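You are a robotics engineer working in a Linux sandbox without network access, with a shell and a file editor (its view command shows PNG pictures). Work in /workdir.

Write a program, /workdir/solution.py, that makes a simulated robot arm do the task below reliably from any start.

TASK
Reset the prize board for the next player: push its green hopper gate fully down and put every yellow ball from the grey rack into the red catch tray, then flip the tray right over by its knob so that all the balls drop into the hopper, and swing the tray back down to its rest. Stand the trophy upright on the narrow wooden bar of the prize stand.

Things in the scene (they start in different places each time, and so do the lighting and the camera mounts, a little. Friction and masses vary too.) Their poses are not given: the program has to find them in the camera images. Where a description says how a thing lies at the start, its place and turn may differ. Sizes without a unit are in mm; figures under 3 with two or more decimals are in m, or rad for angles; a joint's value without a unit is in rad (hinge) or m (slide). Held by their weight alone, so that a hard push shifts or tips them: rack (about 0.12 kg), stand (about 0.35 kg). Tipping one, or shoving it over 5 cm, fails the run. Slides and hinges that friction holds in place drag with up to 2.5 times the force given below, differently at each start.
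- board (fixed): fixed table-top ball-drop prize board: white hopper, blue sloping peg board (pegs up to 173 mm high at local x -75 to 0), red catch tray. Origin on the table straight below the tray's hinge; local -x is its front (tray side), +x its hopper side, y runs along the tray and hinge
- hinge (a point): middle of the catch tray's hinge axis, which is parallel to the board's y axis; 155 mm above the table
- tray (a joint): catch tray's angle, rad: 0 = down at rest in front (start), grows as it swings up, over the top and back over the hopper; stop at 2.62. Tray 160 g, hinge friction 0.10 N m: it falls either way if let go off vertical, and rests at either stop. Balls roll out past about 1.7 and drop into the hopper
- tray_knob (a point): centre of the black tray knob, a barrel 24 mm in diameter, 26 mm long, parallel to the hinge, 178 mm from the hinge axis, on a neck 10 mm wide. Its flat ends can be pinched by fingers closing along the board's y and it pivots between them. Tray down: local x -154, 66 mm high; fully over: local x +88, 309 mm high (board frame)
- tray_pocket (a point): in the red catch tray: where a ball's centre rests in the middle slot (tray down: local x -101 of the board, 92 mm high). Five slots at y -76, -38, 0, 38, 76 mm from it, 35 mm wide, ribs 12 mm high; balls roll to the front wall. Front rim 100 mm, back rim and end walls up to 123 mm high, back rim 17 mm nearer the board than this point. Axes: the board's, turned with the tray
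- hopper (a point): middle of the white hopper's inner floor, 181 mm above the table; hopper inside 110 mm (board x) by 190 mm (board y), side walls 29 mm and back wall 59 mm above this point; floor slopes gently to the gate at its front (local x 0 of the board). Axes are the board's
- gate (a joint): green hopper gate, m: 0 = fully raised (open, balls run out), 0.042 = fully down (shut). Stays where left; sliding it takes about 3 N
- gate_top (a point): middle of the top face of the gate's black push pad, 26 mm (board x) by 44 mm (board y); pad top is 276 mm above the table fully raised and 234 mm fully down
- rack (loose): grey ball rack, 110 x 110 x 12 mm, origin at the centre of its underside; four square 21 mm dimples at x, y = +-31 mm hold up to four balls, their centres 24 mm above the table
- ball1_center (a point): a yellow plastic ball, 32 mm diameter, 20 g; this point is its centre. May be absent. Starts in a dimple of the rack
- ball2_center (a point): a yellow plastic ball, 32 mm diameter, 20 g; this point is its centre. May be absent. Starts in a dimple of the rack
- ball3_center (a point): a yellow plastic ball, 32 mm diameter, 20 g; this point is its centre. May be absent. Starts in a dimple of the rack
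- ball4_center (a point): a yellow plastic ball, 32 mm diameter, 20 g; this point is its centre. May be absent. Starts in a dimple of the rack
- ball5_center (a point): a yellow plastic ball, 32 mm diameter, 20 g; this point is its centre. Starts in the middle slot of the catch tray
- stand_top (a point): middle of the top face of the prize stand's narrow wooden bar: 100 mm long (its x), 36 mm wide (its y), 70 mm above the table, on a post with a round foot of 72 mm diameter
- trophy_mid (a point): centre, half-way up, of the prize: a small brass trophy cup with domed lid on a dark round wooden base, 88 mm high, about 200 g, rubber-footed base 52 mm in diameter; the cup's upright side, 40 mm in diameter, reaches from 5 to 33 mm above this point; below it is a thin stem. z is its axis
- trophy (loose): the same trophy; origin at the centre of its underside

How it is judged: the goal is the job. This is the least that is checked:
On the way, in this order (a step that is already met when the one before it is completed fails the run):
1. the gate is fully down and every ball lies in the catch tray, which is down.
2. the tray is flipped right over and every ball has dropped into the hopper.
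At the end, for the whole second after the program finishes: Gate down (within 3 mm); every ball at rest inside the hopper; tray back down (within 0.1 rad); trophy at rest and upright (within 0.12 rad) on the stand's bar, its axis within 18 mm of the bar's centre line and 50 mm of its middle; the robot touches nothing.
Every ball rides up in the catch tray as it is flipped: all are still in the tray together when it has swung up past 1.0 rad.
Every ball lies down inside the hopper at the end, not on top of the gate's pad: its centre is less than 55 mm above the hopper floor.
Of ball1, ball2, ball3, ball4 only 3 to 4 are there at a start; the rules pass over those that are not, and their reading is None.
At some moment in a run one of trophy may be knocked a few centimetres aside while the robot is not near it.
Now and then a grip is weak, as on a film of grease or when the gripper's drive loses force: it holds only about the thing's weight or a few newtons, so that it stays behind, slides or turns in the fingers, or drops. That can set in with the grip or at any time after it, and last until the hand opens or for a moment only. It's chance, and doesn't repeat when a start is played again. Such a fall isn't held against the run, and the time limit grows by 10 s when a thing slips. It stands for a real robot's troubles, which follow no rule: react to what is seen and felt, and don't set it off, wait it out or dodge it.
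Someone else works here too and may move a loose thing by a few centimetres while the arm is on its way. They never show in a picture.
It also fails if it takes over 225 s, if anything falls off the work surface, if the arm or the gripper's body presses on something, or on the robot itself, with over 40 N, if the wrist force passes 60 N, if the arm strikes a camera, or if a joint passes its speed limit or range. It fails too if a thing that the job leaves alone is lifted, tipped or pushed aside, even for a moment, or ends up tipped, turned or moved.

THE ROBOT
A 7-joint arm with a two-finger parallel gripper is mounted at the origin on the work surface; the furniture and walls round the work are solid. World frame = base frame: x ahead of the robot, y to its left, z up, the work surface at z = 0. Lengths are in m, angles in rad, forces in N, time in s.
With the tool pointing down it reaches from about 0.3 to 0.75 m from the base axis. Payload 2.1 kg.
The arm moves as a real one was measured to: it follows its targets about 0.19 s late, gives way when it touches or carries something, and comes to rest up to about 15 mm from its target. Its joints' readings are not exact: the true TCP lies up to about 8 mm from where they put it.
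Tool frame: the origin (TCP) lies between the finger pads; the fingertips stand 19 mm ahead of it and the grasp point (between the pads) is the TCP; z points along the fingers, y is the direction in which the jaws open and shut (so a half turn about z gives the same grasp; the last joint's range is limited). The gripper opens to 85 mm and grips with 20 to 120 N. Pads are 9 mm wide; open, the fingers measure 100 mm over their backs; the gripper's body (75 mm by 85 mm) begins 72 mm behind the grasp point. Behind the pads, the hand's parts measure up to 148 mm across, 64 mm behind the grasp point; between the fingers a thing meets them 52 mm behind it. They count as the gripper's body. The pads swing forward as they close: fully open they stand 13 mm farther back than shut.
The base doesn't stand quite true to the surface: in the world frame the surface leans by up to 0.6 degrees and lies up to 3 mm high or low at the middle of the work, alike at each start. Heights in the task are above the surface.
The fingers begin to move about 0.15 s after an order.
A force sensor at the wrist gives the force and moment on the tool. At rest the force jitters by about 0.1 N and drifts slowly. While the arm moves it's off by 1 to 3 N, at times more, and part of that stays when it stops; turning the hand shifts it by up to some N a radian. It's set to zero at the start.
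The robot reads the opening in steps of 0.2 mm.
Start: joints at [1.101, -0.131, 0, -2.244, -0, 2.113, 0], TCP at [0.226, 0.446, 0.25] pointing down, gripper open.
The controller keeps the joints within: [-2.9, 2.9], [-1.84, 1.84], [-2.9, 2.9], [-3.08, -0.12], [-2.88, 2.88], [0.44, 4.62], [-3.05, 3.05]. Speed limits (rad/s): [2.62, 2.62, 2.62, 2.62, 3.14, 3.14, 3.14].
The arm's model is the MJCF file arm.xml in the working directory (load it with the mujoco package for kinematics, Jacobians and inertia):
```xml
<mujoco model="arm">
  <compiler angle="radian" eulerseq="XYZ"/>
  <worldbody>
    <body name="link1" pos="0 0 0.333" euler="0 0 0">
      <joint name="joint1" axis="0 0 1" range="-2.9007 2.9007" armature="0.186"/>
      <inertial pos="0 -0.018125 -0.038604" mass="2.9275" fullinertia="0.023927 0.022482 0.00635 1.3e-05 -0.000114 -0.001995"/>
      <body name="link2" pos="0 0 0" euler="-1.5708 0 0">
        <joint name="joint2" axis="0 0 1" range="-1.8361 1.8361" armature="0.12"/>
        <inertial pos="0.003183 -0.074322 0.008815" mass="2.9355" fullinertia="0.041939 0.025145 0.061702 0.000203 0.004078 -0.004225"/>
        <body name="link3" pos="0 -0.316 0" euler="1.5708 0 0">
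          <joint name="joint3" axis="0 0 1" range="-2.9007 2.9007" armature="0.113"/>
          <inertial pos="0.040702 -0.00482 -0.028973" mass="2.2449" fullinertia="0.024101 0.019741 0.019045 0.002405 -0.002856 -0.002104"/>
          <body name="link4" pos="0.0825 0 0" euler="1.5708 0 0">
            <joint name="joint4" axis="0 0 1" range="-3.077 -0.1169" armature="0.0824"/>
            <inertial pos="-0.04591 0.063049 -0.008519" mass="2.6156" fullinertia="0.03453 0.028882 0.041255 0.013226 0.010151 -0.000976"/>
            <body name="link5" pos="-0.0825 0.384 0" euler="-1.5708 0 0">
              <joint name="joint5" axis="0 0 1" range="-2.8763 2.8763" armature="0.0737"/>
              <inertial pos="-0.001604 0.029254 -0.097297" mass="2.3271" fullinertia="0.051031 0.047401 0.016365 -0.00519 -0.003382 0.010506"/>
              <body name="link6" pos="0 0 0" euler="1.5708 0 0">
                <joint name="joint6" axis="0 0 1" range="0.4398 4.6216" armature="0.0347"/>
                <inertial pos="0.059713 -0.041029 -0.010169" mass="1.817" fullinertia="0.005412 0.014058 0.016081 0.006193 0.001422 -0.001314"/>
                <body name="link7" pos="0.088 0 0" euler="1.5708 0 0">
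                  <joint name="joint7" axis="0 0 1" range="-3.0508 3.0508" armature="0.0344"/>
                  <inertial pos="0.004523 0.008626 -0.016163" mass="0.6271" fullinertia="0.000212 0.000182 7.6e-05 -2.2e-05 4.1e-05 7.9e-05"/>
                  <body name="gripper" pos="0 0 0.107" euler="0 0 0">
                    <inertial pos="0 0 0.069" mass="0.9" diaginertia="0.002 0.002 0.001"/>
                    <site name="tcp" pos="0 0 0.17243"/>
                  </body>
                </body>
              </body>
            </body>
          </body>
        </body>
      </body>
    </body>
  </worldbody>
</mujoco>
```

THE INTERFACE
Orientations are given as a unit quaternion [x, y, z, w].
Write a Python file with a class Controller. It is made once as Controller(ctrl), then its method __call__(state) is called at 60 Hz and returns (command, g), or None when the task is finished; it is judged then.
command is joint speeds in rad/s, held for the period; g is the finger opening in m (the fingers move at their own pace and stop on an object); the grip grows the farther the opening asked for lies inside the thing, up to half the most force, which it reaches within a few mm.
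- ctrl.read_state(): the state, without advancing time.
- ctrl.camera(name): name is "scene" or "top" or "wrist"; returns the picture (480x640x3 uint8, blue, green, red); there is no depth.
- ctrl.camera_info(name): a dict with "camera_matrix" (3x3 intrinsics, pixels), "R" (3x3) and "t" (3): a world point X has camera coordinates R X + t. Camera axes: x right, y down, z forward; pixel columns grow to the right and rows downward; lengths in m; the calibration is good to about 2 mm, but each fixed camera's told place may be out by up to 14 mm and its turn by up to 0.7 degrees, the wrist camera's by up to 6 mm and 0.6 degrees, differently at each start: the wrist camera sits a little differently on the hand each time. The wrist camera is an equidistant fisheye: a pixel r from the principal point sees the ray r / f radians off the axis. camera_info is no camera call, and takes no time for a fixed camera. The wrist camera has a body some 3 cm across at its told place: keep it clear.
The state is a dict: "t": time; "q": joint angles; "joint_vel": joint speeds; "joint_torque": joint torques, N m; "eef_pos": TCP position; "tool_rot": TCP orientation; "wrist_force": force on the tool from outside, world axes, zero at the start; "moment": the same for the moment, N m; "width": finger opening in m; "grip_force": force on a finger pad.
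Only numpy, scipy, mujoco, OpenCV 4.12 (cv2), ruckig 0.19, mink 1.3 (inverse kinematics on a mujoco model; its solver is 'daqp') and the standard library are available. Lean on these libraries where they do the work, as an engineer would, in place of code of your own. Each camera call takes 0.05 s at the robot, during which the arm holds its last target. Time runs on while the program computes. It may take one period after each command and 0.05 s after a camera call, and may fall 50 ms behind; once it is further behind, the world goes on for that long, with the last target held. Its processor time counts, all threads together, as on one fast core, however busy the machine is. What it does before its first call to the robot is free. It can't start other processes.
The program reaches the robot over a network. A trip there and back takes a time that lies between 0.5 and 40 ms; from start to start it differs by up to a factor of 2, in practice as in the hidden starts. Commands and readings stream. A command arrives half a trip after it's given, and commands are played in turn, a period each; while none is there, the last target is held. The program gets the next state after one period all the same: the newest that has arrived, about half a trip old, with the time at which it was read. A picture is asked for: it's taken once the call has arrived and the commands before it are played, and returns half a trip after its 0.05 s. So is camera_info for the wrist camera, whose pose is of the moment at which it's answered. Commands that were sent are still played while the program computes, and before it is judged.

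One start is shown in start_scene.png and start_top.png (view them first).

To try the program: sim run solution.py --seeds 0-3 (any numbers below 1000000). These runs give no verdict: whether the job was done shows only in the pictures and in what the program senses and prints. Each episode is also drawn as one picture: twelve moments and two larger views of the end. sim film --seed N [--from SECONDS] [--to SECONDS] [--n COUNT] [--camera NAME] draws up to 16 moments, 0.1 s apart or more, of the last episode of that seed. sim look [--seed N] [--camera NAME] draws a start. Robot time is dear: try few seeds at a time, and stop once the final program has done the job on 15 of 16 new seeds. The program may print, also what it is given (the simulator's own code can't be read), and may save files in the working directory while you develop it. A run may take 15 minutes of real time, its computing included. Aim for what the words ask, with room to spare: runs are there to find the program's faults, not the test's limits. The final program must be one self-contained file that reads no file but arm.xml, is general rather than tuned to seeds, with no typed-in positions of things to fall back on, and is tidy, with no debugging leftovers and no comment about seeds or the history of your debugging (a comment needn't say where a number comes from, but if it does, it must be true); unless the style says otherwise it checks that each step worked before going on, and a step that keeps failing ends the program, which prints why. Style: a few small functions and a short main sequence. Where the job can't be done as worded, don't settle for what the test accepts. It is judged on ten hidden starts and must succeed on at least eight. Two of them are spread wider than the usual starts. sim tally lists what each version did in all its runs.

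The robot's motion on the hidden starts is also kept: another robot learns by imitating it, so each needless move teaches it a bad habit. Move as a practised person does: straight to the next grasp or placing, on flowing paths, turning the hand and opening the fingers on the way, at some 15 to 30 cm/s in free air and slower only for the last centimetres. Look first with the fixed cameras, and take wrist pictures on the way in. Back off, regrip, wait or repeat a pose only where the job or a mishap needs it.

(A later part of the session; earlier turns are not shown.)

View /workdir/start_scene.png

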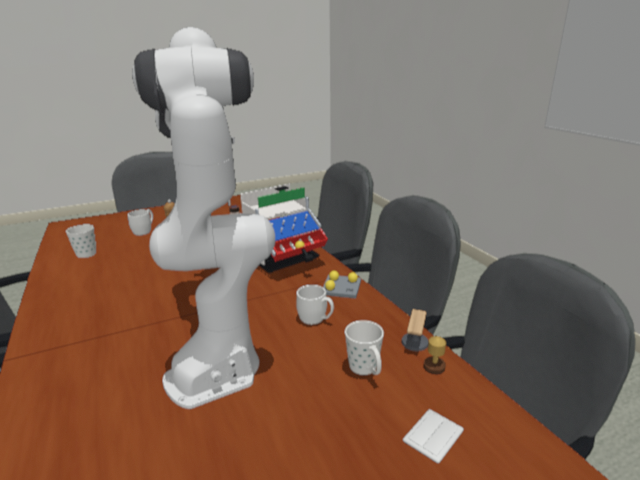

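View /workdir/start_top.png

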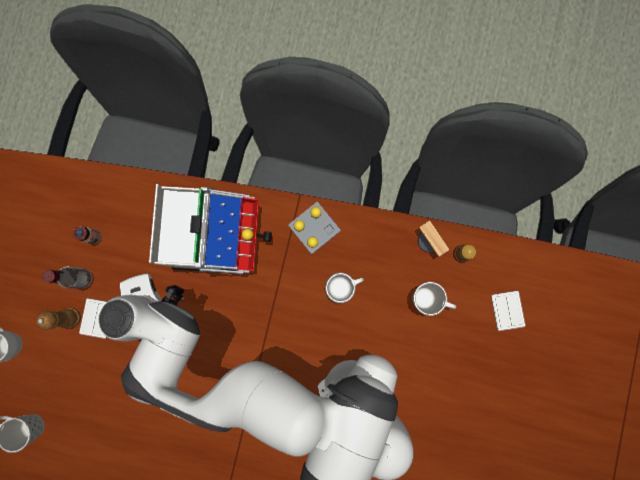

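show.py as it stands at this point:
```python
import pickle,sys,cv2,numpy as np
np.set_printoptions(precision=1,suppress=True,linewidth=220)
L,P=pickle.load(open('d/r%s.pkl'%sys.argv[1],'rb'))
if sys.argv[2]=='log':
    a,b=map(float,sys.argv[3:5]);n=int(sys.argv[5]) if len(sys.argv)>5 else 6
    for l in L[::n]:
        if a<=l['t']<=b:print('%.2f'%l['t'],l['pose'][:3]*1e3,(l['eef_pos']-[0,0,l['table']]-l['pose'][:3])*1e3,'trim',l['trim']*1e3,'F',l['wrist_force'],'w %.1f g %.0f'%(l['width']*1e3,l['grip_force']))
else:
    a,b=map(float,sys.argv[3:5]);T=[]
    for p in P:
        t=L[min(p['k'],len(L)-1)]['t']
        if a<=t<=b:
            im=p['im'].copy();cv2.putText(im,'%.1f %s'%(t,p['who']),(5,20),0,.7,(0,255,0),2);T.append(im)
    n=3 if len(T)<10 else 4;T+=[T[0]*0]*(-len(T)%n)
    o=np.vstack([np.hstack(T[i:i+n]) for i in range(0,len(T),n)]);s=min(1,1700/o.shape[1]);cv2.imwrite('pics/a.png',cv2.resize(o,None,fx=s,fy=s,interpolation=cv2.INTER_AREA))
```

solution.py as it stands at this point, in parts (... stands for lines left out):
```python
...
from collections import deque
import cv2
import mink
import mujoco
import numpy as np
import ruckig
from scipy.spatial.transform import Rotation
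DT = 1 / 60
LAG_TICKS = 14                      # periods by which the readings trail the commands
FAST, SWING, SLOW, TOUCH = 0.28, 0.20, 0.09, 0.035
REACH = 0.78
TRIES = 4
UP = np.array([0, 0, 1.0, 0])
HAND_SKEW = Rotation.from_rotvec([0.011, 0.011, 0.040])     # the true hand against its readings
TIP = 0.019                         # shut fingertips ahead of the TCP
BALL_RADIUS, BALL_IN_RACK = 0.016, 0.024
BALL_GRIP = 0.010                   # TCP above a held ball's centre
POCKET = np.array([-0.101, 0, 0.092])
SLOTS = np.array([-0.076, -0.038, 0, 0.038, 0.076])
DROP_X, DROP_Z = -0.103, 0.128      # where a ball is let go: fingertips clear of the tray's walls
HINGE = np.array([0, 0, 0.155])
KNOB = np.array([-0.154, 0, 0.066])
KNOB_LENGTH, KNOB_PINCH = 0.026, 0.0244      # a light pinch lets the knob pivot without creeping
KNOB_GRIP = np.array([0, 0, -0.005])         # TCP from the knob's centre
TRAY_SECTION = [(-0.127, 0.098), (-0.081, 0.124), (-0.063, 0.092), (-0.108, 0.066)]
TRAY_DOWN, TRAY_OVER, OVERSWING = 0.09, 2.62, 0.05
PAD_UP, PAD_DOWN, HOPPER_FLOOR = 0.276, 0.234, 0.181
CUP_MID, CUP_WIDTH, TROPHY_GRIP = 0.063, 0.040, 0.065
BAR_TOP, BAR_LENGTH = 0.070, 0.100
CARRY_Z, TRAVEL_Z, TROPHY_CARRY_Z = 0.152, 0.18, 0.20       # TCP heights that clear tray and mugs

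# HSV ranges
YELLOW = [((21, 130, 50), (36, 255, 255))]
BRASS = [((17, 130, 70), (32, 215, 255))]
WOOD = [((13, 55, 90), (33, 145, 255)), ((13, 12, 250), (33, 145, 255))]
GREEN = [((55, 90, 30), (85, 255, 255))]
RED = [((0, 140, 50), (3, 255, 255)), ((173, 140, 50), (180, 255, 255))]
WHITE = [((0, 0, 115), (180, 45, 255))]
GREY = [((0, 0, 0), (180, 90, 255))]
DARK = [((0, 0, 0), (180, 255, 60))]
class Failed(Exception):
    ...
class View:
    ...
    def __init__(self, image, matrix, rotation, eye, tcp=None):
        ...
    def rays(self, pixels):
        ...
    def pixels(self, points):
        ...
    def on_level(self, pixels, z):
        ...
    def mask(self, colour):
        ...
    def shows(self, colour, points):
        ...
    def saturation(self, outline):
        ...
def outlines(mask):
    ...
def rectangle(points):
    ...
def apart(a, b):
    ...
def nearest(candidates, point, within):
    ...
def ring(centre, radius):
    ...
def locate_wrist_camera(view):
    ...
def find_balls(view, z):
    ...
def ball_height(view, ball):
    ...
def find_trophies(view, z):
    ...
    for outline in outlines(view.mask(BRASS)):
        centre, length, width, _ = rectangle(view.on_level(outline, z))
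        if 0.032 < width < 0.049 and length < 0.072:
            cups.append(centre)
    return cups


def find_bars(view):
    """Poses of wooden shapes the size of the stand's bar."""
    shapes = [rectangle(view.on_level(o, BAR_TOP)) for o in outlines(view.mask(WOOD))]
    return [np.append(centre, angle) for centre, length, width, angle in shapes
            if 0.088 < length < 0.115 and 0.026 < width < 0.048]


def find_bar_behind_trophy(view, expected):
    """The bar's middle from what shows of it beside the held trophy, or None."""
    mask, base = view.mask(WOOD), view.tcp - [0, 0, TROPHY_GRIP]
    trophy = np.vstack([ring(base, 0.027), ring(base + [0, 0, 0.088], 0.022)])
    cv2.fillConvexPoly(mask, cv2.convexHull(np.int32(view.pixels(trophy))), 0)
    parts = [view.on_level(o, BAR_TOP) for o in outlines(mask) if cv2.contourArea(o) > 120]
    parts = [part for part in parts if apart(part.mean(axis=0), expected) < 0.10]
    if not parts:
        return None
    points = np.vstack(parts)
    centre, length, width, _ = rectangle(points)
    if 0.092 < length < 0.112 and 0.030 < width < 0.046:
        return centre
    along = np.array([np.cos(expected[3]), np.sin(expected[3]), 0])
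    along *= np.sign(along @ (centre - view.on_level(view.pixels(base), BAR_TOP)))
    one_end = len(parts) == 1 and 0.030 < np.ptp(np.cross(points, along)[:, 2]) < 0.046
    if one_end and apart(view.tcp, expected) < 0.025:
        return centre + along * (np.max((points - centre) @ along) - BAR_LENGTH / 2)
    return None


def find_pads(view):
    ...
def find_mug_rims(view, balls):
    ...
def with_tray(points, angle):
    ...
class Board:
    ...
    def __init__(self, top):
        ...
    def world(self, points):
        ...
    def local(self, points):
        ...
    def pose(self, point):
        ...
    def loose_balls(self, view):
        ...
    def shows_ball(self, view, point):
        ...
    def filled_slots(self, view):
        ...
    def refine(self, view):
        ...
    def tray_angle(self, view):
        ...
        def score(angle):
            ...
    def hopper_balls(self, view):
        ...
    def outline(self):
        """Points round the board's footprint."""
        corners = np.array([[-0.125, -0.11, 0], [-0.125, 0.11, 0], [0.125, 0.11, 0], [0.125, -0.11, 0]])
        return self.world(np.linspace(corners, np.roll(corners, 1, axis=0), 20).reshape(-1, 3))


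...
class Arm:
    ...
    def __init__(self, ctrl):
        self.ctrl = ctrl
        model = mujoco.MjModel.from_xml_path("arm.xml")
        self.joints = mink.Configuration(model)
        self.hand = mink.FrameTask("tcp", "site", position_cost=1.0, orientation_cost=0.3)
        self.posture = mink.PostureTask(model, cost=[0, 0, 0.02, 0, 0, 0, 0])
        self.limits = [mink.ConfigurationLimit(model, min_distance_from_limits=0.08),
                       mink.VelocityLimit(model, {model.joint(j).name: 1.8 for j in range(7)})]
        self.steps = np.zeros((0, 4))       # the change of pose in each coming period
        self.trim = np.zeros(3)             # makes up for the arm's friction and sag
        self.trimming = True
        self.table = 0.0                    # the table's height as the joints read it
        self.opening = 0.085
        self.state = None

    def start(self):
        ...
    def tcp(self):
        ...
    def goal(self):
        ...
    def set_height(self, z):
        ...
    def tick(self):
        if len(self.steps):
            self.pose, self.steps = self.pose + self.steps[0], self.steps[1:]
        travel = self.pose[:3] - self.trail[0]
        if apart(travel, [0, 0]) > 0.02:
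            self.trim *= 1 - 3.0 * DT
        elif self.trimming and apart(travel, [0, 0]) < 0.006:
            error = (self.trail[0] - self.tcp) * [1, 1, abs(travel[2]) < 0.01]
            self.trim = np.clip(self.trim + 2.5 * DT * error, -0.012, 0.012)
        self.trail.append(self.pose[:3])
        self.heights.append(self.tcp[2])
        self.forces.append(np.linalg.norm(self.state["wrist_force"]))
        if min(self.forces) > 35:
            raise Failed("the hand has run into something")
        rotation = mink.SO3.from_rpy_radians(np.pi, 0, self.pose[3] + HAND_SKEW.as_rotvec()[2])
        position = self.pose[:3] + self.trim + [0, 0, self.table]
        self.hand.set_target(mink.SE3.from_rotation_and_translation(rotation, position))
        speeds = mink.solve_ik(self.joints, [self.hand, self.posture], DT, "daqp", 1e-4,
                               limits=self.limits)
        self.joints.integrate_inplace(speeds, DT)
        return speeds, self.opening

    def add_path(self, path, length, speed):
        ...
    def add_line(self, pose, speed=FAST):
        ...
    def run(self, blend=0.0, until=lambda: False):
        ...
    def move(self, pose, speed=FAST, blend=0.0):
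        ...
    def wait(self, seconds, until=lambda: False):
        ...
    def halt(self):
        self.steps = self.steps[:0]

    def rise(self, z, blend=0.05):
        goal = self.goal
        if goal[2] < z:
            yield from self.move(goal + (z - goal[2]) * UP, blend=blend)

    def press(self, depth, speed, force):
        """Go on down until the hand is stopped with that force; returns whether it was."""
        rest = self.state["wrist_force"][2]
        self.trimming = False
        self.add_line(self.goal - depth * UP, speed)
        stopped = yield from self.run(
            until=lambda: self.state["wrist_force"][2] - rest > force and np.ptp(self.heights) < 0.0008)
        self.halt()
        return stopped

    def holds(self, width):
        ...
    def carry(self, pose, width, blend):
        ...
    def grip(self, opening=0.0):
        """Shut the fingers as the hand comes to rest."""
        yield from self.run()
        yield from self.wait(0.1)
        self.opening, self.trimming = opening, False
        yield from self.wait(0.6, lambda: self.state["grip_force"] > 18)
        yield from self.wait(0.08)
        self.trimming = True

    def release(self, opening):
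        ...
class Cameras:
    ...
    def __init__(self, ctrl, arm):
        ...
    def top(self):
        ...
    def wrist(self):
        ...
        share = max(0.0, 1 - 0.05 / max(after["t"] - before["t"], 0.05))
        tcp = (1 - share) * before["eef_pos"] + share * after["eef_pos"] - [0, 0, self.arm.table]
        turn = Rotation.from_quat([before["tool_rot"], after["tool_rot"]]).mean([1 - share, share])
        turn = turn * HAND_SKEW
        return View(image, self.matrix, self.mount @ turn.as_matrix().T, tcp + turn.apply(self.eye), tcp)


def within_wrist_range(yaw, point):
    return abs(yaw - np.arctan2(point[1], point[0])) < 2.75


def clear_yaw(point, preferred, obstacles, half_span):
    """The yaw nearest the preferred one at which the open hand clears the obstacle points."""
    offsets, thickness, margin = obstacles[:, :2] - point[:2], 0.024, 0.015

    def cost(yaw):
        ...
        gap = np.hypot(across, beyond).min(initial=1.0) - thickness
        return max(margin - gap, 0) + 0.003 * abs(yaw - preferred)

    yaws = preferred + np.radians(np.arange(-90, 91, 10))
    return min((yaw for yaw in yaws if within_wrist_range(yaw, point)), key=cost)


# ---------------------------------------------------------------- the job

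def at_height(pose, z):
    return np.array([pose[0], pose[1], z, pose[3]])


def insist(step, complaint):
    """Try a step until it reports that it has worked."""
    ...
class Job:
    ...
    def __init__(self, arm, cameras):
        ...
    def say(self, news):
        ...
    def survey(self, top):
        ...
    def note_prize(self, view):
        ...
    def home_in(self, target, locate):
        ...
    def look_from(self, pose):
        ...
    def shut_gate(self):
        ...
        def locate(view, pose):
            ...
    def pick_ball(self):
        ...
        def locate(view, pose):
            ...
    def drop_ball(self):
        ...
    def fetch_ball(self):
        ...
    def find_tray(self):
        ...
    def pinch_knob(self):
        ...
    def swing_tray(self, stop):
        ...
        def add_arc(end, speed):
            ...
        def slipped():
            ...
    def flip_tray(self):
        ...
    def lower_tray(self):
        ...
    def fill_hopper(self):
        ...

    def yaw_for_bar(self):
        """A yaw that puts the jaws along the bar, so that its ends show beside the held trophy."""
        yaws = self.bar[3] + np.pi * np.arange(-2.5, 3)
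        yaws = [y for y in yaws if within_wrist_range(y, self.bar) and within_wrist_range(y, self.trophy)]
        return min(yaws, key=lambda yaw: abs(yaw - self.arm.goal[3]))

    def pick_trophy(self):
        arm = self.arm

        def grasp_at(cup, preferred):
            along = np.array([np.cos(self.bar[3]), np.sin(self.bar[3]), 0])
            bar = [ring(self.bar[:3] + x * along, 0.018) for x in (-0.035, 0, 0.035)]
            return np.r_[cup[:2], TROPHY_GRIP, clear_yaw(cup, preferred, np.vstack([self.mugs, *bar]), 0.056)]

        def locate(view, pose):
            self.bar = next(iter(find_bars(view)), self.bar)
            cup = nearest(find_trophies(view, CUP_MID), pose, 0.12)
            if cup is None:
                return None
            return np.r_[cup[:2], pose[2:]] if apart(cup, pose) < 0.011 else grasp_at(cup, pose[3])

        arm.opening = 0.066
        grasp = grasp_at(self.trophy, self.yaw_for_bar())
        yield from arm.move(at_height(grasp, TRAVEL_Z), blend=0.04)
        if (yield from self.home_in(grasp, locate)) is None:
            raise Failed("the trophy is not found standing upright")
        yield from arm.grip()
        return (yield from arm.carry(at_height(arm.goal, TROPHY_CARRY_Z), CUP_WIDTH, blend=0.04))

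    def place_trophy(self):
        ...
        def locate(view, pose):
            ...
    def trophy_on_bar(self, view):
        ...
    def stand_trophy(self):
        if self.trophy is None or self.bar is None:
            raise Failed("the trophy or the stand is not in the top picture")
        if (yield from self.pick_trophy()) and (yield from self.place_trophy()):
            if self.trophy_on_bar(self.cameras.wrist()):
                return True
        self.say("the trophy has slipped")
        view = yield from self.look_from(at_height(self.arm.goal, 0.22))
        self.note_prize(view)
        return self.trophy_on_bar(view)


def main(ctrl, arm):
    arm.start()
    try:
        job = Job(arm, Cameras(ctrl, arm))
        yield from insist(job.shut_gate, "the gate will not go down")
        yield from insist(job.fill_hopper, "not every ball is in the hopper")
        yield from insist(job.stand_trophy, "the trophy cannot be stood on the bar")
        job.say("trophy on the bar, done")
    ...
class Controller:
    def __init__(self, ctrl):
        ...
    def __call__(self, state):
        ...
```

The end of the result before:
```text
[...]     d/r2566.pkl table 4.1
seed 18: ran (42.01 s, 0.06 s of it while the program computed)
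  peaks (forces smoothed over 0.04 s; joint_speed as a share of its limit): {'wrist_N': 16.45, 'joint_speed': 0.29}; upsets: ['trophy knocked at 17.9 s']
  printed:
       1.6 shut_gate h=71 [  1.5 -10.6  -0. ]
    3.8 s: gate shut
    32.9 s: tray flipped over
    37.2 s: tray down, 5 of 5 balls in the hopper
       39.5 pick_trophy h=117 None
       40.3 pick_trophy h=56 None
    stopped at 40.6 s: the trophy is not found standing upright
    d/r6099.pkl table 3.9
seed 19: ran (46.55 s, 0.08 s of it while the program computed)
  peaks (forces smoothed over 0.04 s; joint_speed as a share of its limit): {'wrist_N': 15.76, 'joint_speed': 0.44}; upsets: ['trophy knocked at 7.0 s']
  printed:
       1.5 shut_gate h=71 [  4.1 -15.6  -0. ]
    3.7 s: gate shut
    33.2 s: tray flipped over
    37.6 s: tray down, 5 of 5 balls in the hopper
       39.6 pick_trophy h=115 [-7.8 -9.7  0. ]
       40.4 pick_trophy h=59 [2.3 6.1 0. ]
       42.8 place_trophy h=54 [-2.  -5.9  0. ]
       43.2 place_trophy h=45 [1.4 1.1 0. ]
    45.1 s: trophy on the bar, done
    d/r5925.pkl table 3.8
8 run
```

```bash
cd /workdir; python show.py 6099 pics 36 45; python - <<'E'
from solution import *
import pickle
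L,P=pickle.load(open('d/r6099.pkl','rb'))
for p in P[-3:]:
    v=View(p['im'],*p['a']);print([(np.round(np.hstack(rectangle(v.on_level(o,.063))),3),v.saturation(o)) for o in outlines(v.mask(BRASS))])
E
```

View /workdir/pics/a.png

```text
[(array([0.424, 0.419, 0.063, 0.026, 0.023, 0.018]), np.float64(189.0)), (array([0.467, 0.414, 0.063, 0.027, 0.023, 0.017]), np.float64(190.0)), (array([0.508, 0.415, 0.063, 0.021, 0.012, 0.018]), np.float64(182.0)), (array([0.549, 0.403, 0.063, 0.027, 0.026, 3.129]), np.float64(188.0)), (array([0.592, 0.396, 0.063, 0.03 , 0.023, 3.129]), np.float64(189.0))]
[]
[]
```

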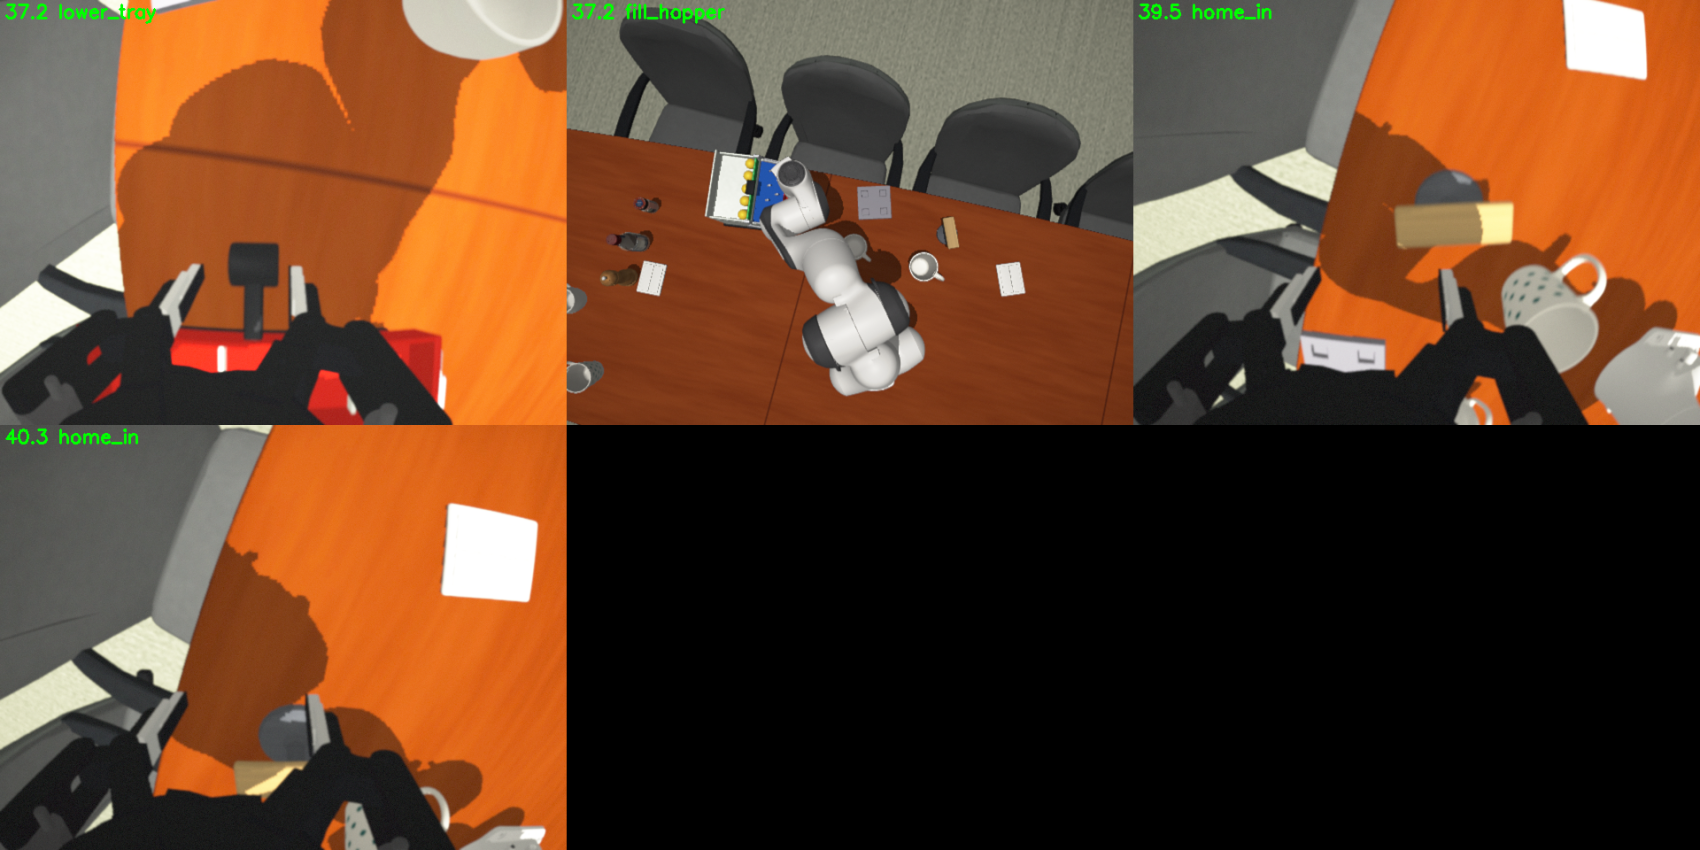

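```bash
cd /workdir; sim film --seed 18 --from 17.7 --to 18.8 --n 12 --camera scene
```

```text
picture: /workdir/pics/part_1_18.png
```

View /workdir/pics/part_1_18.png

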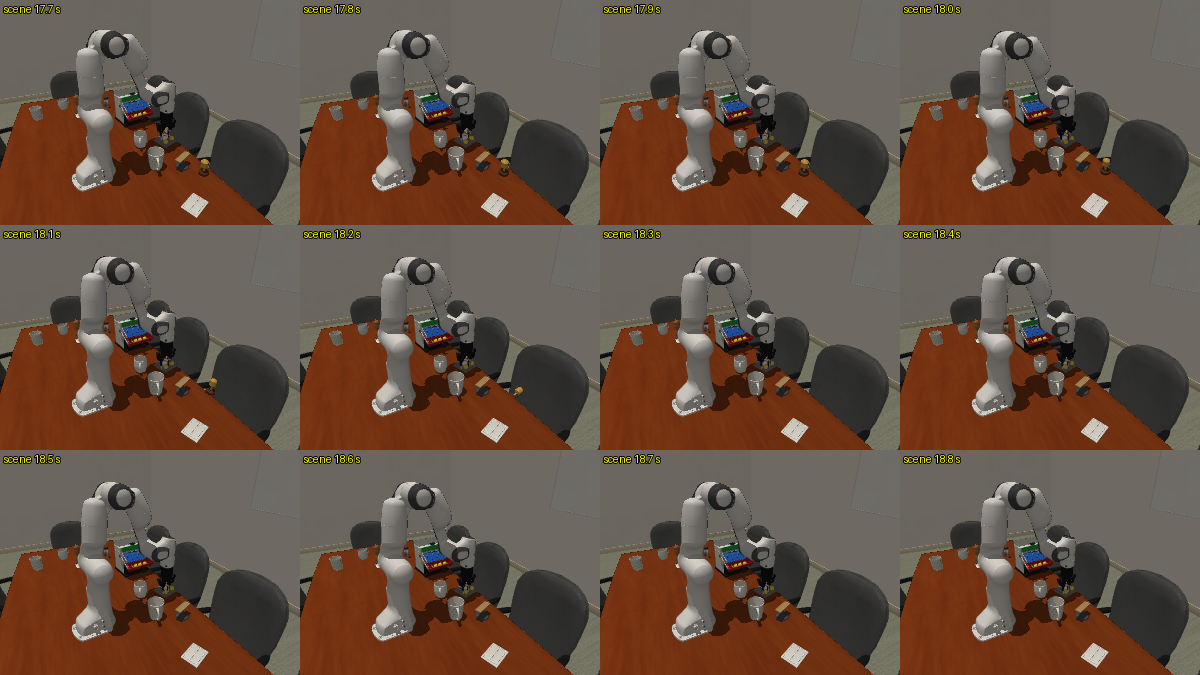

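```bash
cd /workdir; python - <<'E'
s=open('solution.py').read()
def rep(a,b):
    global s
    assert s.count(a)==1,a
    s=s.replace(a,b)
rep('''        """Shut the fingers as the hand comes to rest."""
        yield from self.run()
        yield from self.wait(0.1)
''','''        """Shut the fingers as the hand comes to rest, unless it meets something on the way."""
        def blocked():
            return min(self.forces) > 12

        if (yield from self.run(until=blocked)) or (yield from self.wait(0.1, blocked)):
            self.halt()
            return
''')
rep('''        """Points round the board's footprint."""''','''        """Points round the board's footprint and the lowered tray's knob."""''')
rep('''        return self.world(np.linspace(corners, np.roll(corners, 1, axis=0), 20).reshape(-1, 3))''','''        sides = np.linspace(corners, np.roll(corners, 1, axis=0), 20).reshape(-1, 3)
        return self.world(np.vstack([sides, ring(KNOB, 0.012)]))''')
open('solution.py','w').write(s)
E
(cat solution.py tail.py fault.py; echo "FAULTS=['g==0 and .02<w<.033 and z>.11','g==KNOB_PINCH and z>.17','g==KNOB_PINCH and z>.32 and v[1]<0','g==0 and w>.034 and z>.066']") > f1.py;  sim run f1.py --seeds 19
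(cat solution.py tail.py fault.py; echo "FAULTS=['g==0 and .02<w<.033 and z>.05','g==KNOB_PINCH and z>.31','g==KNOB_PINCH and z<.2 and v[2]<0','g==0 and w>.034 and z>.09']") > f2.py;  sim run f2.py --seeds 12
```

```text
seed 19: ran (71.3 s, 0.17 s of it while the program computed)
  peaks (forces smoothed over 0.04 s; joint_speed as a share of its limit): {'wrist_N': 15.76, 'joint_speed': 0.44}; upsets: ['trophy knocked at 7.0 s']
  printed:
       1.5 shut_gate h=71 [  4.1 -15.6  -0. ]
    3.7 s: gate shut
       FAULT 8.2 g==0 and .02<w<.033 and z>.11
    8.5 s: the ball was dropped
    15.4 s: 2 balls in the tray
    21.1 s: 3 balls in the tray
    27.0 s: 4 balls in the tray
    33.2 s: 5 balls in the tray
       FAULT 36.2 g==KNOB_PINCH and z>.17
    36.5 s: the knob slipped
    40.7 s: the tray stands at 0.02 rad
    46.1 s: tray flipped over
       FAULT 46.8 g==KNOB_PINCH and z>.32 and v[1]<0
    47.0 s: the knob slipped
    49.3 s: the tray stands at 2.26 rad
    54.7 s: tray down, 5 of 5 balls in the hopper
       56.7 pick_trophy h=115 [-7.6 -9.6  0. ]
       57.5 pick_trophy h=59 [2.  5.7 0. ]
       FAULT 58.6 g==0 and w>.034 and z>.066
    58.8 s: the trophy has slipped
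       60.2 pick_trophy h=155 [-0.1  0.   0. ]
       61.0 pick_trophy h=52 [2.3 2.2 0. ]
    62.8 s: the trophy has slipped
       64.3 pick_trophy h=153 [ 0.4 -0.4  0. ]
       65.1 pick_trophy h=54 [2.1 2.7 0. ]
       67.5 place_trophy h=54 [-2.7 -5.8  0. ]
       67.9 place_trophy h=46 [1.3 0.8 0. ]
    69.8 s: trophy on the bar, done
    d/r5925.pkl table 3.8
seed 19 drawn, picture: /workdir/pics/film_45_19.png
1 run
seed 12: ran (66.22 s, 0.12 s of it while the program computed)
  peaks (forces smoothed over 0.04 s; joint_speed as a share of its limit): {'wrist_N': 16.03, 'joint_speed': 0.32}; upsets: ['trophy knocked at 9.0 s']
  printed:
       1.5 shut_gate h=71 [ 3.1 -9.8 -0. ]
    3.6 s: gate shut
       FAULT 7.7 g==0 and .02<w<.033 and z>.05
    7.9 s: the ball was dropped
    15.1 s: 2 balls in the tray
    20.6 s: 3 balls in the tray
    26.0 s: 4 balls in the tray
       FAULT 29.9 g==KNOB_PINCH and z>.31
    30.1 s: the knob slipped
    32.4 s: the tray stands at 1.78 rad
    35.9 s: tray flipped over
       FAULT 38.1 g==KNOB_PINCH and z<.2 and v[2]<0
    38.3 s: the knob slipped
    43.1 s: the tray stands at 0.51 rad
    47.2 s: tray down, 4 of 4 balls in the hopper
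       48.6 pick_trophy h=111 [ 1.3 -9.2  0. ]
       49.4 pick_trophy h=60 [0.7 4.  0. ]
       FAULT 51.1 g==0 and w>.034 and z>.09
    51.4 s: the trophy has slipped
       52.7 pick_trophy h=148 [-1.9 -0.   0. ]
       53.5 pick_trophy h=52 [-6.9 -0.7  0. ]
    54.8 s: the trophy has slipped
       56.7 pick_trophy h=154 [ 0.  -0.1  0. ]
       57.6 pick_trophy h=51 [-1.9 -2.7  0. ]
    58.9 s: the trophy has slipped
       60.8 pick_trophy h=154 [ 0.1 -0.1  0. ]
       61.6 pick_trophy h=51 [-1.6 -2.8  0. ]
    63.0 s: the trophy has slipped
    stopped at 64.8 s: the trophy cannot be stood on the bar
    d/r2848.pkl table 3.8
seed 12 drawn, picture: /workdir/pics/film_46_12.png
1 run
```

```bash
cd /workdir; python show.py 5925 log 61.2 63.2 4;python show.py 2848 log 53.9 55.2 4; python show.py 2848 pics 51 57
```

View /workdir/pics/a.png

```text
61.22 [ 402.1 -257.6   86.3] [-2.8  1.4 12.5] trim [ 1.5 -4.1  0.8] F [-0.1  0.3 -0.1] w 66.0 g 0
61.28 [ 402.9 -256.9   80.4] [-2.9  0.  15.1] trim [ 1.6 -4.5  0.8] F [-0.6 -0.4  0.4] w 66.0 g 0
61.35 [ 403.  -256.8   74.6] [-2.1 -0.6 17.8] trim [ 1.7 -4.8  0.8] F [0.1 0.3 0.6] w 66.0 g 0
61.42 [ 403.  -256.8   69.2] [-1.4 -1.1 19.4] trim [ 1.6 -4.9  0.8] F [-0.2  0.1 -0.2] w 66.0 g 0
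61.48 [ 403.  -256.8   65.9] [-0.8 -1.5 18.2] trim [ 1.7 -4.8  0.8] F [-0.2  0.2 -0. ] w 66.0 g 0
61.55 [ 403.  -256.8   65. ] [-0.4 -1.8 13.9] trim [ 1.8 -4.5  0.8] F [-0.   0.1 -0. ] w 66.0 g 0
61.62 [ 403.  -256.8   65. ] [-0.4 -1.9  8.8] trim [ 1.8 -4.2  0.6] F [-0.3  0.5  0. ] w 66.0 g 0
61.68 [ 403.  -256.8   65. ] [-0.6 -1.7  4.3] trim [ 1.9 -3.9  0.2] F [-0.5  0.3 -0.9] w 66.0 g 0
61.75 [ 403.  -256.8   65. ] [-0.8 -1.6  1.3] trim [ 1.9 -3.9  0.2] F [-0.3  0.5 -0.4] w 66.0 g 0
61.82 [ 403.  -256.8   65. ] [-1.  -1.5 -0.4] trim [ 1.9 -3.9  0.2] F [-0.3  0.1 -0.5] w 66.0 g 0
61.88 [ 403.  -256.8   65. ] [-0.9 -1.5 -1. ] trim [ 1.9 -3.9  0.2] F [-0.  -0.1 -0.1] w 62.5 g 0
61.95 [ 403.  -256.8   65. ] [-0.8 -1.6 -1. ] trim [ 1.9 -3.9  0.2] F [-0.1 -0.1 -0.2] w 52.6 g 0
62.02 [ 403.  -256.8   65. ] [-0.8 -1.7 -0.9] trim [ 1.9 -3.9  0.2] F [-2.1  0.1  1.4] w 42.6 g 1
62.08 [ 403.  -256.8   65. ] [-0.6 -2.1 -0.3] trim [ 1.9 -3.9  0.2] F [-0.  -1.1 -1. ] w 37.7 g 60
62.15 [ 403.  -256.8   65. ] [-0.5 -2.1 -0.6] trim [ 2.  -3.7  0.3] F [-0.7 -0.2  1.3] w 37.7 g 61
62.22 [ 403.  -256.8   66. ] [-0.6 -2.1 -1.5] trim [ 2.  -3.4  0.4] F [-0.1  0.5 -2.4] w 37.7 g 60
62.28 [ 403.  -256.8   69.5] [-0.5 -2.1 -5.1] trim [ 2.1 -3.   0.5] F [-0.1 -0.4 -1.7] w 38.7 g 32
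62.35 [ 403.  -256.8   76.9] [ -0.6  -2.1 -12.5] trim [ 2.2 -2.7  0.6] F [-0.4 -0.6  0.2] w 39.7 g 7
62.42 [ 403.  -256.8   88.2] [ -0.5  -2.1 -23.8] trim [ 2.3 -2.3  0.6] F [-0.6 -0.5 -0.4] w 39.7 g 5
62.48 [ 403.  -256.8  103.3] [ -0.   -2.4 -37.9] trim [ 2.4 -2.   0.6] F [-0.9  0.2 -1.1] w 39.7 g 4
62.55 [ 403.  -256.8  120.9] [  0.8  -3.  -52.1] trim [ 2.3 -1.5  0.6] F [-0.7 -0.  -0.8] w 39.4 g 2
62.62 [ 403.  -256.8  139.4] [  1.6  -3.4 -63.4] trim [ 2.1 -1.   0.6] F [-0.7  0.  -1.8] w 39.2 g 4
62.68 [ 403.  -256.8  157.5] [  2.5  -3.9 -69.9] trim [ 1.7 -0.3  0.6] F [-2.  -0.5 -1.3] w 39.1 g 5
62.75 [ 402.9 -256.9  173.4] [  3.8  -4.5 -70.1] trim [1.2 0.4 0.6] F [-1.3  1.7 -2.4] w 32.4 g 0
62.82 [ 402.9 -256.9  173.4] [  5.5  -5.2 -51.1] trim [0.4 1.2 0.6] F [ 0.8 -0.7 -1.8] w 16.2 g 0
62.88 [ 402.9 -256.9  173.4] [  6.8  -5.5 -31.3] trim [-0.7  2.2  0.6] F [ 1.2 -0.7  0.5] w 1.2 g 0
62.95 [ 402.9 -256.9  173.4] [  7.2  -5.3 -14.7] trim [-1.9  3.1  0.9] F [0.4 0.3 0.6] w 3.7 g 0
63.02 [ 402.9 -256.9  173.4] [ 6.2 -4.4 -4. ] trim [-3.   3.9  2. ] F [1.  0.2 1.4] w 13.5 g 0
63.08 [ 402.9 -256.9  173.4] [ 5.1 -3.3  1.7] trim [-3.9  4.5  2. ] F [-0.1 -0.1  1.1] w 23.5 g 0
63.15 [ 402.9 -256.9  173.4] [ 3.8 -2.3  3.4] trim [-4.6  5.   1.5] F [-0.3  0.4  0.8] w 33.6 g 0
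53.95 [ 355.8 -107.3   65.1] [ 3.   0.7 15.9] trim [3.  1.9 1.6] F [-0.1  0.1  0.2] w 66.0 g 0
54.02 [ 355.8 -107.3   65. ] [ 1.9  0.9 10.7] trim [2.9 1.8 1.4] F [-0.6 -0.2 -0.1] w 66.0 g 0
54.08 [ 355.8 -107.3   65. ] [1.  1.2 6.4] trim [2.7 1.6 0.9] F [ 0.  -0.3 -0.3] w 66.0 g 0
54.15 [ 355.8 -107.3   65. ] [0.6 1.3 3.5] trim [2.6 1.6 0.8] F [-0.  -0.  -0.6] w 66.0 g 0
54.22 [ 355.8 -107.3   65. ] [0.5 1.3 1.8] trim [2.6 1.6 0.8] F [-0.3  0.1 -0.4] w 66.0 g 0
54.28 [ 355.8 -107.3   65. ] [0.5 1.3 0.9] trim [2.6 1.6 0.8] F [ 0.2  0.1 -0. ] w 64.6 g 0
54.35 [ 355.8 -107.3   65. ] [0.6 1.3 0.7] trim [2.6 1.6 0.8] F [-0.3 -0.4 -0.3] w 55.1 g 0
54.42 [ 355.8 -107.3   65. ] [0.7 1.2 0.7] trim [2.6 1.6 0.8] F [-0.2 -0.2  0. ] w 45.1 g 0
54.48 [ 355.8 -107.3   65. ] [0.7 1.2 0.8] trim [2.6 1.6 0.8] F [-0.3  0.2  0.2] w 35.1 g 0
54.55 [ 355.8 -107.3   65. ] [0.8 1.2 0.8] trim [2.6 1.6 0.8] F [-0.4 -0.2  0.2] w 25.1 g 0
54.62 [ 355.8 -107.3   65. ] [0.8 1.2 0.8] trim [2.6 1.6 0.8] F [-0.2 -0.1  0.3] w 15.0 g 0
54.68 [ 355.8 -107.3   65. ] [0.8 1.2 0.8] trim [2.6 1.6 0.8] F [-0.2  0.   0.3] w 5.0 g 0
54.75 [ 355.8 -107.3   65. ] [0.8 1.2 0.8] trim [2.6 1.6 0.8] F [-0.3 -0.2  0.1] w 0.0 g 0
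54.82 [ 355.8 -107.3   65. ] [0.8 1.2 0.8] trim [2.6 1.5 0.7] F [-0.3 -0.2  0.3] w 0.0 g 0
54.88 [ 355.8 -107.3   65. ] [0.8 1.2 0.8] trim [2.4 1.3 0.6] F [-0.2 -0.1  0.1] w 0.0 g 0
54.95 [ 355.8 -107.3   65. ] [0.8 1.2 0.8] trim [2.3 1.1 0.4] F [-0.4 -0.   0.4] w 0.0 g 0
55.02 [ 355.8 -107.3   65. ] [0.8 1.2 0.8] trim [2.2 0.9 0.3] F [-0.2 -0.1  0.2] w 8.3 g 0
55.08 [ 355.8 -107.3   65. ] [0.8 1.2 0.8] trim [2.  0.7 0.2] F [-0.2 -0.2  0.3] w 18.4 g 0
55.15 [ 355.8 -107.3   65. ] [0.9 1.2 0.8] trim [1.9 0.5 0. ] F [-0.4 -0.3  0.3] w 28.4 g 0
```

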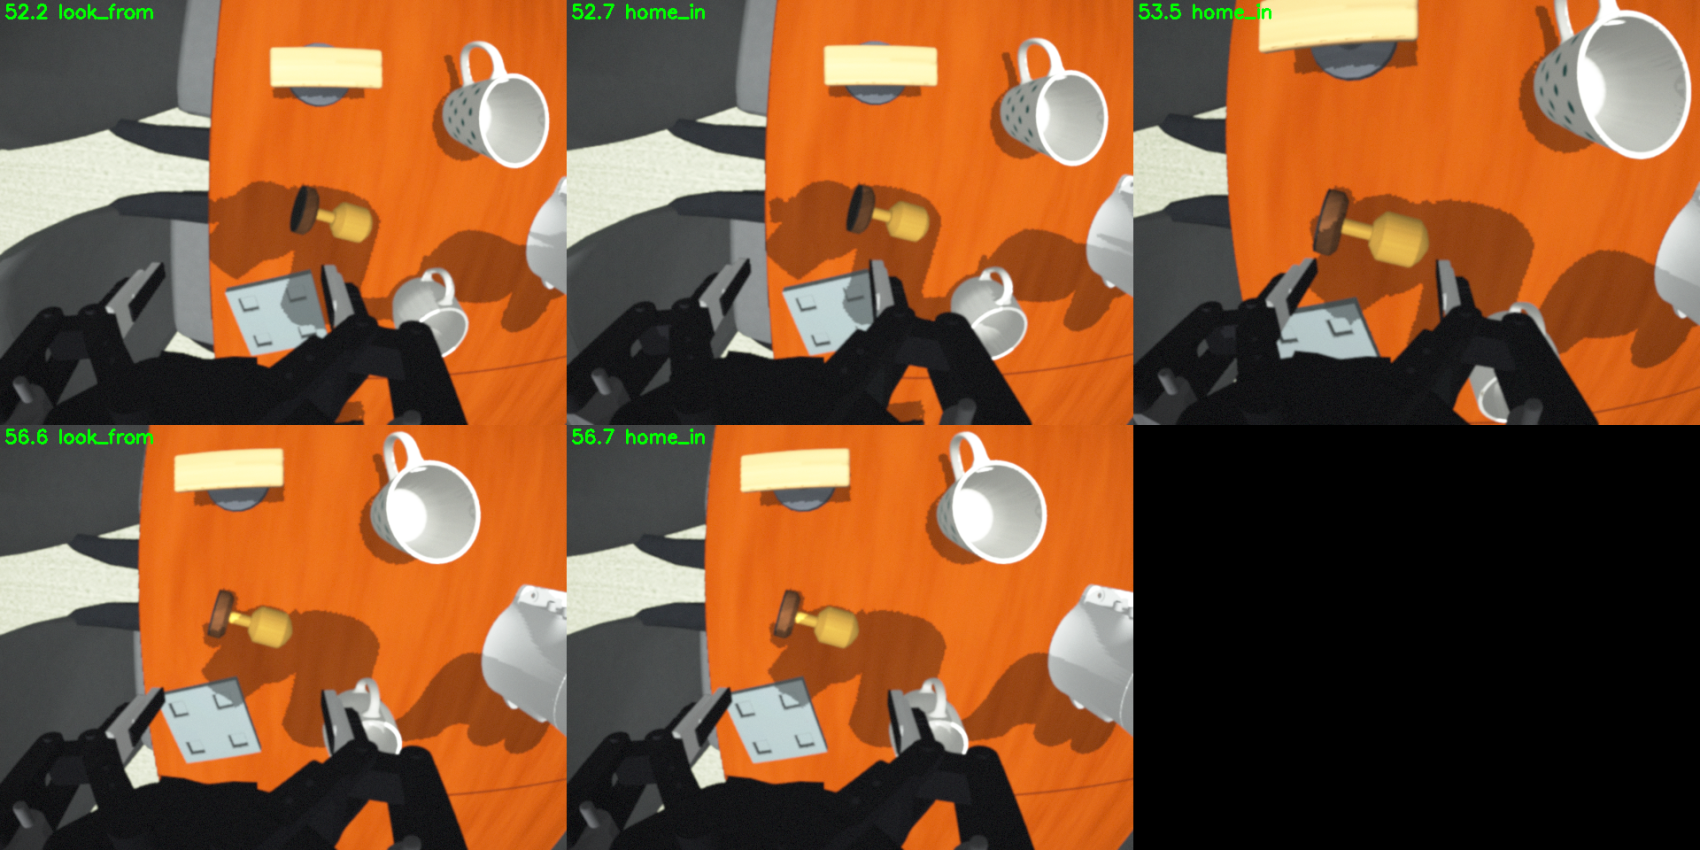

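```bash
cd /workdir; python - <<'E'
import pickle,glob,numpy as np,itertools
n=0
for f in glob.glob('d/r*.pkl'):
    L,P=pickle.load(open(f,'rb'))
    for held,G in itertools.groupby(L,key=lambda l:l.get('g',1)<.025 and l['t']>4.5):
        G=list(G)
        if not held or len(G)<30:continue
        F=np.array([l['grip_force'] for l in G]);W=np.array([l['width'] for l in G])
        if F.max()<18:
            if W[-1]>.02:print(f,'never',G[0]['t'],F.max())
            continue
        n+=1;k=np.argmax(F>18);weak=(F[k:]<15)&(F[k:]>0)&(W[k:]>.02)
        if weak.sum()>3 or (np.ptp(W[k+8:])>.0009 and np.ptp(W[k+8:])<.008):print(f,'%.1f'%G[k]['t'],'w',round(W[k+3],4),'weak',weak.sum(),'at %.2f'%(np.argmax(weak)/60),'ptp',round(np.ptp(W[k+8:]),4))
print(n)
E
```

```text
d/r5012.pkl 39.2 w 0.0376 weak 0 at 0.00 ptp 0.0013
d/r9238.pkl 16.5 w 0.0281 weak 49 at 1.07 ptp 0.0033
d/r2986.pkl 7.2 w 0.0281 weak 7 at 1.55 ptp 0.0042
d/r471.pkl 11.5 w 0.0281 weak 8 at 0.67 ptp 0.0047
d/r5308.pkl 16.8 w 0.0281 weak 7 at 0.48 ptp 0.0042
d/r9278.pkl 16.7 w 0.0281 weak 102 at 0.28 ptp 0.0028
d/r5925.pkl 30.1 w 0.0281 weak 7 at 0.73 ptp 0.0042
d/r5925.pkl 62.0 w 0.0377 weak 26 at 0.27 ptp 0.0073
d/r9808.pkl 12.8 w 0.0279 weak 0 at 0.00 ptp 0.001
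d/r6624.pkl 6.9 w 0.0279 weak 0 at 0.00 ptp 0.0012
d/r6624.pkl 11.4 w 0.0281 weak 4 at 1.57 ptp 0.0033
d/r3474.pkl 11.4 w 0.0279 weak 8 at 0.28 ptp 0.004
d/r3474.pkl 16.0 w 0.0281 weak 8 at 0.30 ptp 0.004
d/r9860.pkl never 34.1833 0.0
d/r832.pkl 6.7 w 0.0281 weak 46 at 1.03 ptp 0.0023
127
```

```bash
cd /workdir; python - <<'E'
s=open('solution.py').read()
def rep(a,b):
    global s
    assert s.count(a)==1,a
    s=s.replace(a,b)
rep('''def find_bars(view):''','''def find_fallen_trophy(view):
    """The cup's centre and the direction from base to lid of a trophy on its side, or None."""
    for outline in outlines(view.mask(BRASS)):
        points = view.on_level(outline, CUP_WIDTH / 2)
        _, length, width, _ = rectangle(points)
        stem_shows = cv2.contourArea(outline) < 0.93 * cv2.contourArea(cv2.convexHull(outline))
        if 0.034 < width < 0.048 and 0.055 < length < 0.090 and stem_shows:
            shape = cv2.fillPoly(np.zeros(view.hsv.shape[:2], np.uint8), [outline], 1)
            thickest = cv2.minMaxLoc(cv2.distanceTransform(shape, cv2.DIST_L2, 5))[3]
            cup = view.on_level(thickest, CUP_WIDTH / 2)
            reach = apart(points, cup)
            dx, dy, _ = cup - points[reach > 0.8 * reach.max()].mean(axis=0)
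            return np.append(cup, np.arctan2(dy, dx))
    return None


def find_bars(view):''')
rep('''def ring(''','''def heading(angle):
    return np.array([np.cos(angle), np.sin(angle), 0])


def ring(''')
rep('along = np.array([np.cos(expected[3]), np.sin(expected[3]), 0])','along = heading(expected[3])')
rep('''        self.opening = 0.085
        self.state''','''        self.lean = 0.0                     # of the hand's back toward its yaw's direction
        self.opening = 0.085
        self.state''')
rep('from_rpy_radians(np.pi, 0,','from_rpy_radians(np.pi, self.lean,')
rep('''    def press(self''','''    def tilt(self, lean):
        """Lean the hand about the axis of its jaws, while the motion under way goes on."""
        start = self.lean
        for phase in np.linspace(0, np.pi, int(abs(lean - start) / 0.7 / DT) + 2):
            self.lean = start + (lean - start) * (1 - np.cos(phase)) / 2
            yield self.tick()

    def press(self''')
rep('''def within_wrist_range(yaw, point):
    return abs(yaw - np.arctan2(point[1], point[0])) < 2.75
''','''def bearing(point):
    return np.arctan2(point[1], point[0])


def within_wrist_range(yaw, point):
    return abs(yaw - bearing(point)) < 2.75
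''')
rep('''# ---------------------------------------------------------------- the job
''','''def leaning_yaw(point, preferred, side, obstacles):
    """A yaw at which the hand, leaning far to that side, is within reach and clear of obstacles."""
    def cost(yaw):
        hand = point + np.outer(np.linspace(0.05, 0.22, 8), side * heading(yaw))
        gap = apart(hand[:, None], obstacles).min()
        return max(0.09 - gap, 0) + 0.005 * abs(yaw - preferred)

    yaws = bearing(point) + np.radians(np.arange(-120, 121, 10))
    return min((yaw for yaw in yaws if -0.2 < side * np.cos(yaw - bearing(point)) < 0.7), key=cost)


# ---------------------------------------------------------------- the job
''')
rep('''    def pick_trophy(self):
        arm = self.arm

        def grasp_at(cup, preferred):
            along = np.array([np.cos(self.bar[3]), np.sin(self.bar[3]), 0])
            bar = [ring(self.bar[:3] + x * along, 0.018) for x in (-0.035, 0, 0.035)]
            return np.r_[cup[:2], TROPHY_GRIP, clear_yaw(cup, preferred, np.vstack([self.mugs, *bar]), 0.056)]
''','''    def round_trophy(self):
        """Points round the things that may stand near the trophy."""
        bar = [ring(self.bar[:3] + x * heading(self.bar[3]), 0.018) for x in (-0.035, 0, 0.035)]
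        return np.vstack([self.mugs, self.board.outline(), *bar])

    def right_trophy(self, fallen):
        """Take the fallen trophy by its cup, tip the hand over, and set it down on its base."""
        arm = self.arm
        half_turns = round((bearing(fallen) - fallen[3]) / np.pi)
        yaw, side = fallen[3] + np.pi * half_turns, (-1) ** (half_turns % 2)
        grasp = np.r_[fallen[:2], CUP_WIDTH / 2 + 0.003, yaw]
        arm.opening = 0.066
        arm.add_line(at_height(grasp, TRAVEL_Z))
        yield from arm.tilt(side * LEAN_TO_GRASP)
        yield from arm.run(blend=0.01)
        yield from arm.move(grasp + 0.05 * UP, blend=0.02)
        arm.add_line(grasp, SLOW)
        yield from arm.grip()
        yield from arm.rise(TRAVEL_Z, blend=0.04)
        if arm.holds(CUP_WIDTH):
            self.trophy = fallen[:3] - 0.025 * heading(fallen[3])
            yaw = leaning_yaw(self.trophy, yaw, -side, self.round_trophy())
            arm.add_line(np.r_[self.trophy[:2], TRAVEL_Z, yaw], SWING)
            yield from arm.tilt(-side * LEAN_TO_STAND)
            yield from arm.run(blend=0.01)
            yield from arm.move(at_height(arm.goal, CUP_MID + 0.025), SWING, blend=0.005)
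            yield from arm.press(0.05, TOUCH, 3)
            yield from arm.release(0.066)
            yield from arm.rise(TRAVEL_Z, blend=0.04)
        yield from arm.tilt(0.0)

    def pick_trophy(self):
        arm = self.arm

        def grasp_at(cup, preferred):
            return np.r_[cup[:2], TROPHY_GRIP, clear_yaw(cup, preferred, self.round_trophy(), 0.056)]
''')
a=s.index('        self.say("the trophy has slipped")');b=s.index('def main(')
s=s[:a]+'''        self.say("the trophy has slipped")
        for _ in range(TRIES):
            x, y, _ = self.arm.tcp + 0.04 * heading(self.arm.goal[3])
            view = yield from self.look_from(np.array([x, y, 0.24, self.arm.goal[3]]))
            self.note_prize(view)
            fallen = find_fallen_trophy(view)
            if fallen is None:
                return self.trophy_on_bar(view)
            self.say("the trophy lies on its side")
            yield from self.right_trophy(fallen)
        raise Failed("the trophy cannot be set upright")


'''+s[b:]
rep('BAR_TOP, BAR_LENGTH','LEAN_TO_GRASP, LEAN_TO_STAND = 0.55, 0.98     # the hand\'s lean when righting a fallen trophy\nBAR_TOP, BAR_LENGTH')
open('solution.py','w').write(s)
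E
cat > kin.py <<'E'
from solution import *
import pickle,types
L,P=pickle.load(open('d/r2848.pkl','rb'))
for p in P[-12:]:
    v=View(p['im'],*p['a']);print(p['who'],find_fallen_trophy(v))
n=0
import glob
for f in glob.glob('d/r*.pkl'):
    if '2848' in f:continue
    for p in pickle.load(open(f,'rb'))[1][-8:]:
        if len(p['a'])>3 and isinstance(p['a'][3],np.ndarray) and find_fallen_trophy(View(p['im'],*p['a'])) is not None:print('false',f,p['who'])
q0=L[-1]['q']
for xy in((.36,-.1),(.45,-.15),(.3,-.36),(.4,-.42)):
  out=[]
  for ax in np.arange(-3,3.1,.785):
    arm=Arm(None);m=arm.joints.model
    def st():
        T=arm.joints.get_transform_frame_to_world('tcp','site')
        return dict(q=arm.joints.q,eef_pos=T.translation(),tool_rot=np.roll(T.rotation().wxyz,-1),wrist_force=np.zeros(3),width=max(arm.opening,.038),grip_force=60,t=0)
    arm.joints.update(q0);arm.state=st();arm.start();j=Job.__new__(Job);j.arm=arm;j.round_trophy=lambda:np.array([[.28,-.2,0],[.33,0,0]])
    e=0;sp=0;lim=9
    for v,g in j.right_trophy(np.r_[xy,.02,ax]):
        arm.state=st();arm.trim*=0;e=max(e,np.linalg.norm(arm.hand.compute_error(arm.joints)[3:]));sp=max(sp,abs(v).max());q=arm.joints.q;lim=min(lim,(q-m.jnt_range[:,0]).min(),(m.jnt_range[:,1]-q).min())
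    out.append('%.2f/%.1f/%.2f'%(e,sp,lim))
  print(xy,*out)
E
python kin.py
```

```text
home_in None
home_in None
look_from [ 0.35593706 -0.08943621  0.02        3.05058617]
home_in [ 0.35405738 -0.08908146  0.02        2.70715712]
home_in [ 0.35340881 -0.08737106  0.02        2.73613219]
look_from [ 0.3530065  -0.08929626  0.02        2.71868149]
home_in [ 0.35529974 -0.0907539   0.02        2.72666803]
home_in [ 0.35453735 -0.08793462  0.02        2.74415816]
look_from [ 0.35541492 -0.09055189  0.02        2.73412265]
home_in [ 0.35517158 -0.09049079  0.02        2.72365713]
home_in [ 0.35538494 -0.08818709  0.02        2.73835069]
look_from [ 0.35553915 -0.0904972   0.02        2.72232172]
(0.36, -0.1) 0.05/1.8/0.08 0.00/1.5/0.26 0.17/1.8/0.08 0.02/1.8/0.08 0.03/1.8/0.18 0.01/1.8/0.19 0.04/1.8/0.08 0.17/1.8/0.08
(0.45, -0.15) 0.01/1.8/0.32 0.00/1.5/0.40 0.01/1.8/0.33 0.03/1.8/0.31 0.02/1.8/0.32 0.02/1.8/0.34 0.04/1.8/0.10 0.56/1.8/0.08
(0.3, -0.36) 0.00/1.4/0.40 0.00/1.8/0.33 0.01/1.8/0.31 0.04/1.8/0.31 0.00/1.8/0.33 0.03/1.8/0.08 0.74/1.8/0.08 0.07/1.8/0.23
(0.4, -0.42) 0.00/1.3/0.40 0.01/1.8/0.39 0.00/1.8/0.39 0.08/1.8/0.39 0.00/1.8/0.39 0.36/1.8/0.08 0.46/1.8/0.08 0.05/1.8/0.40
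```

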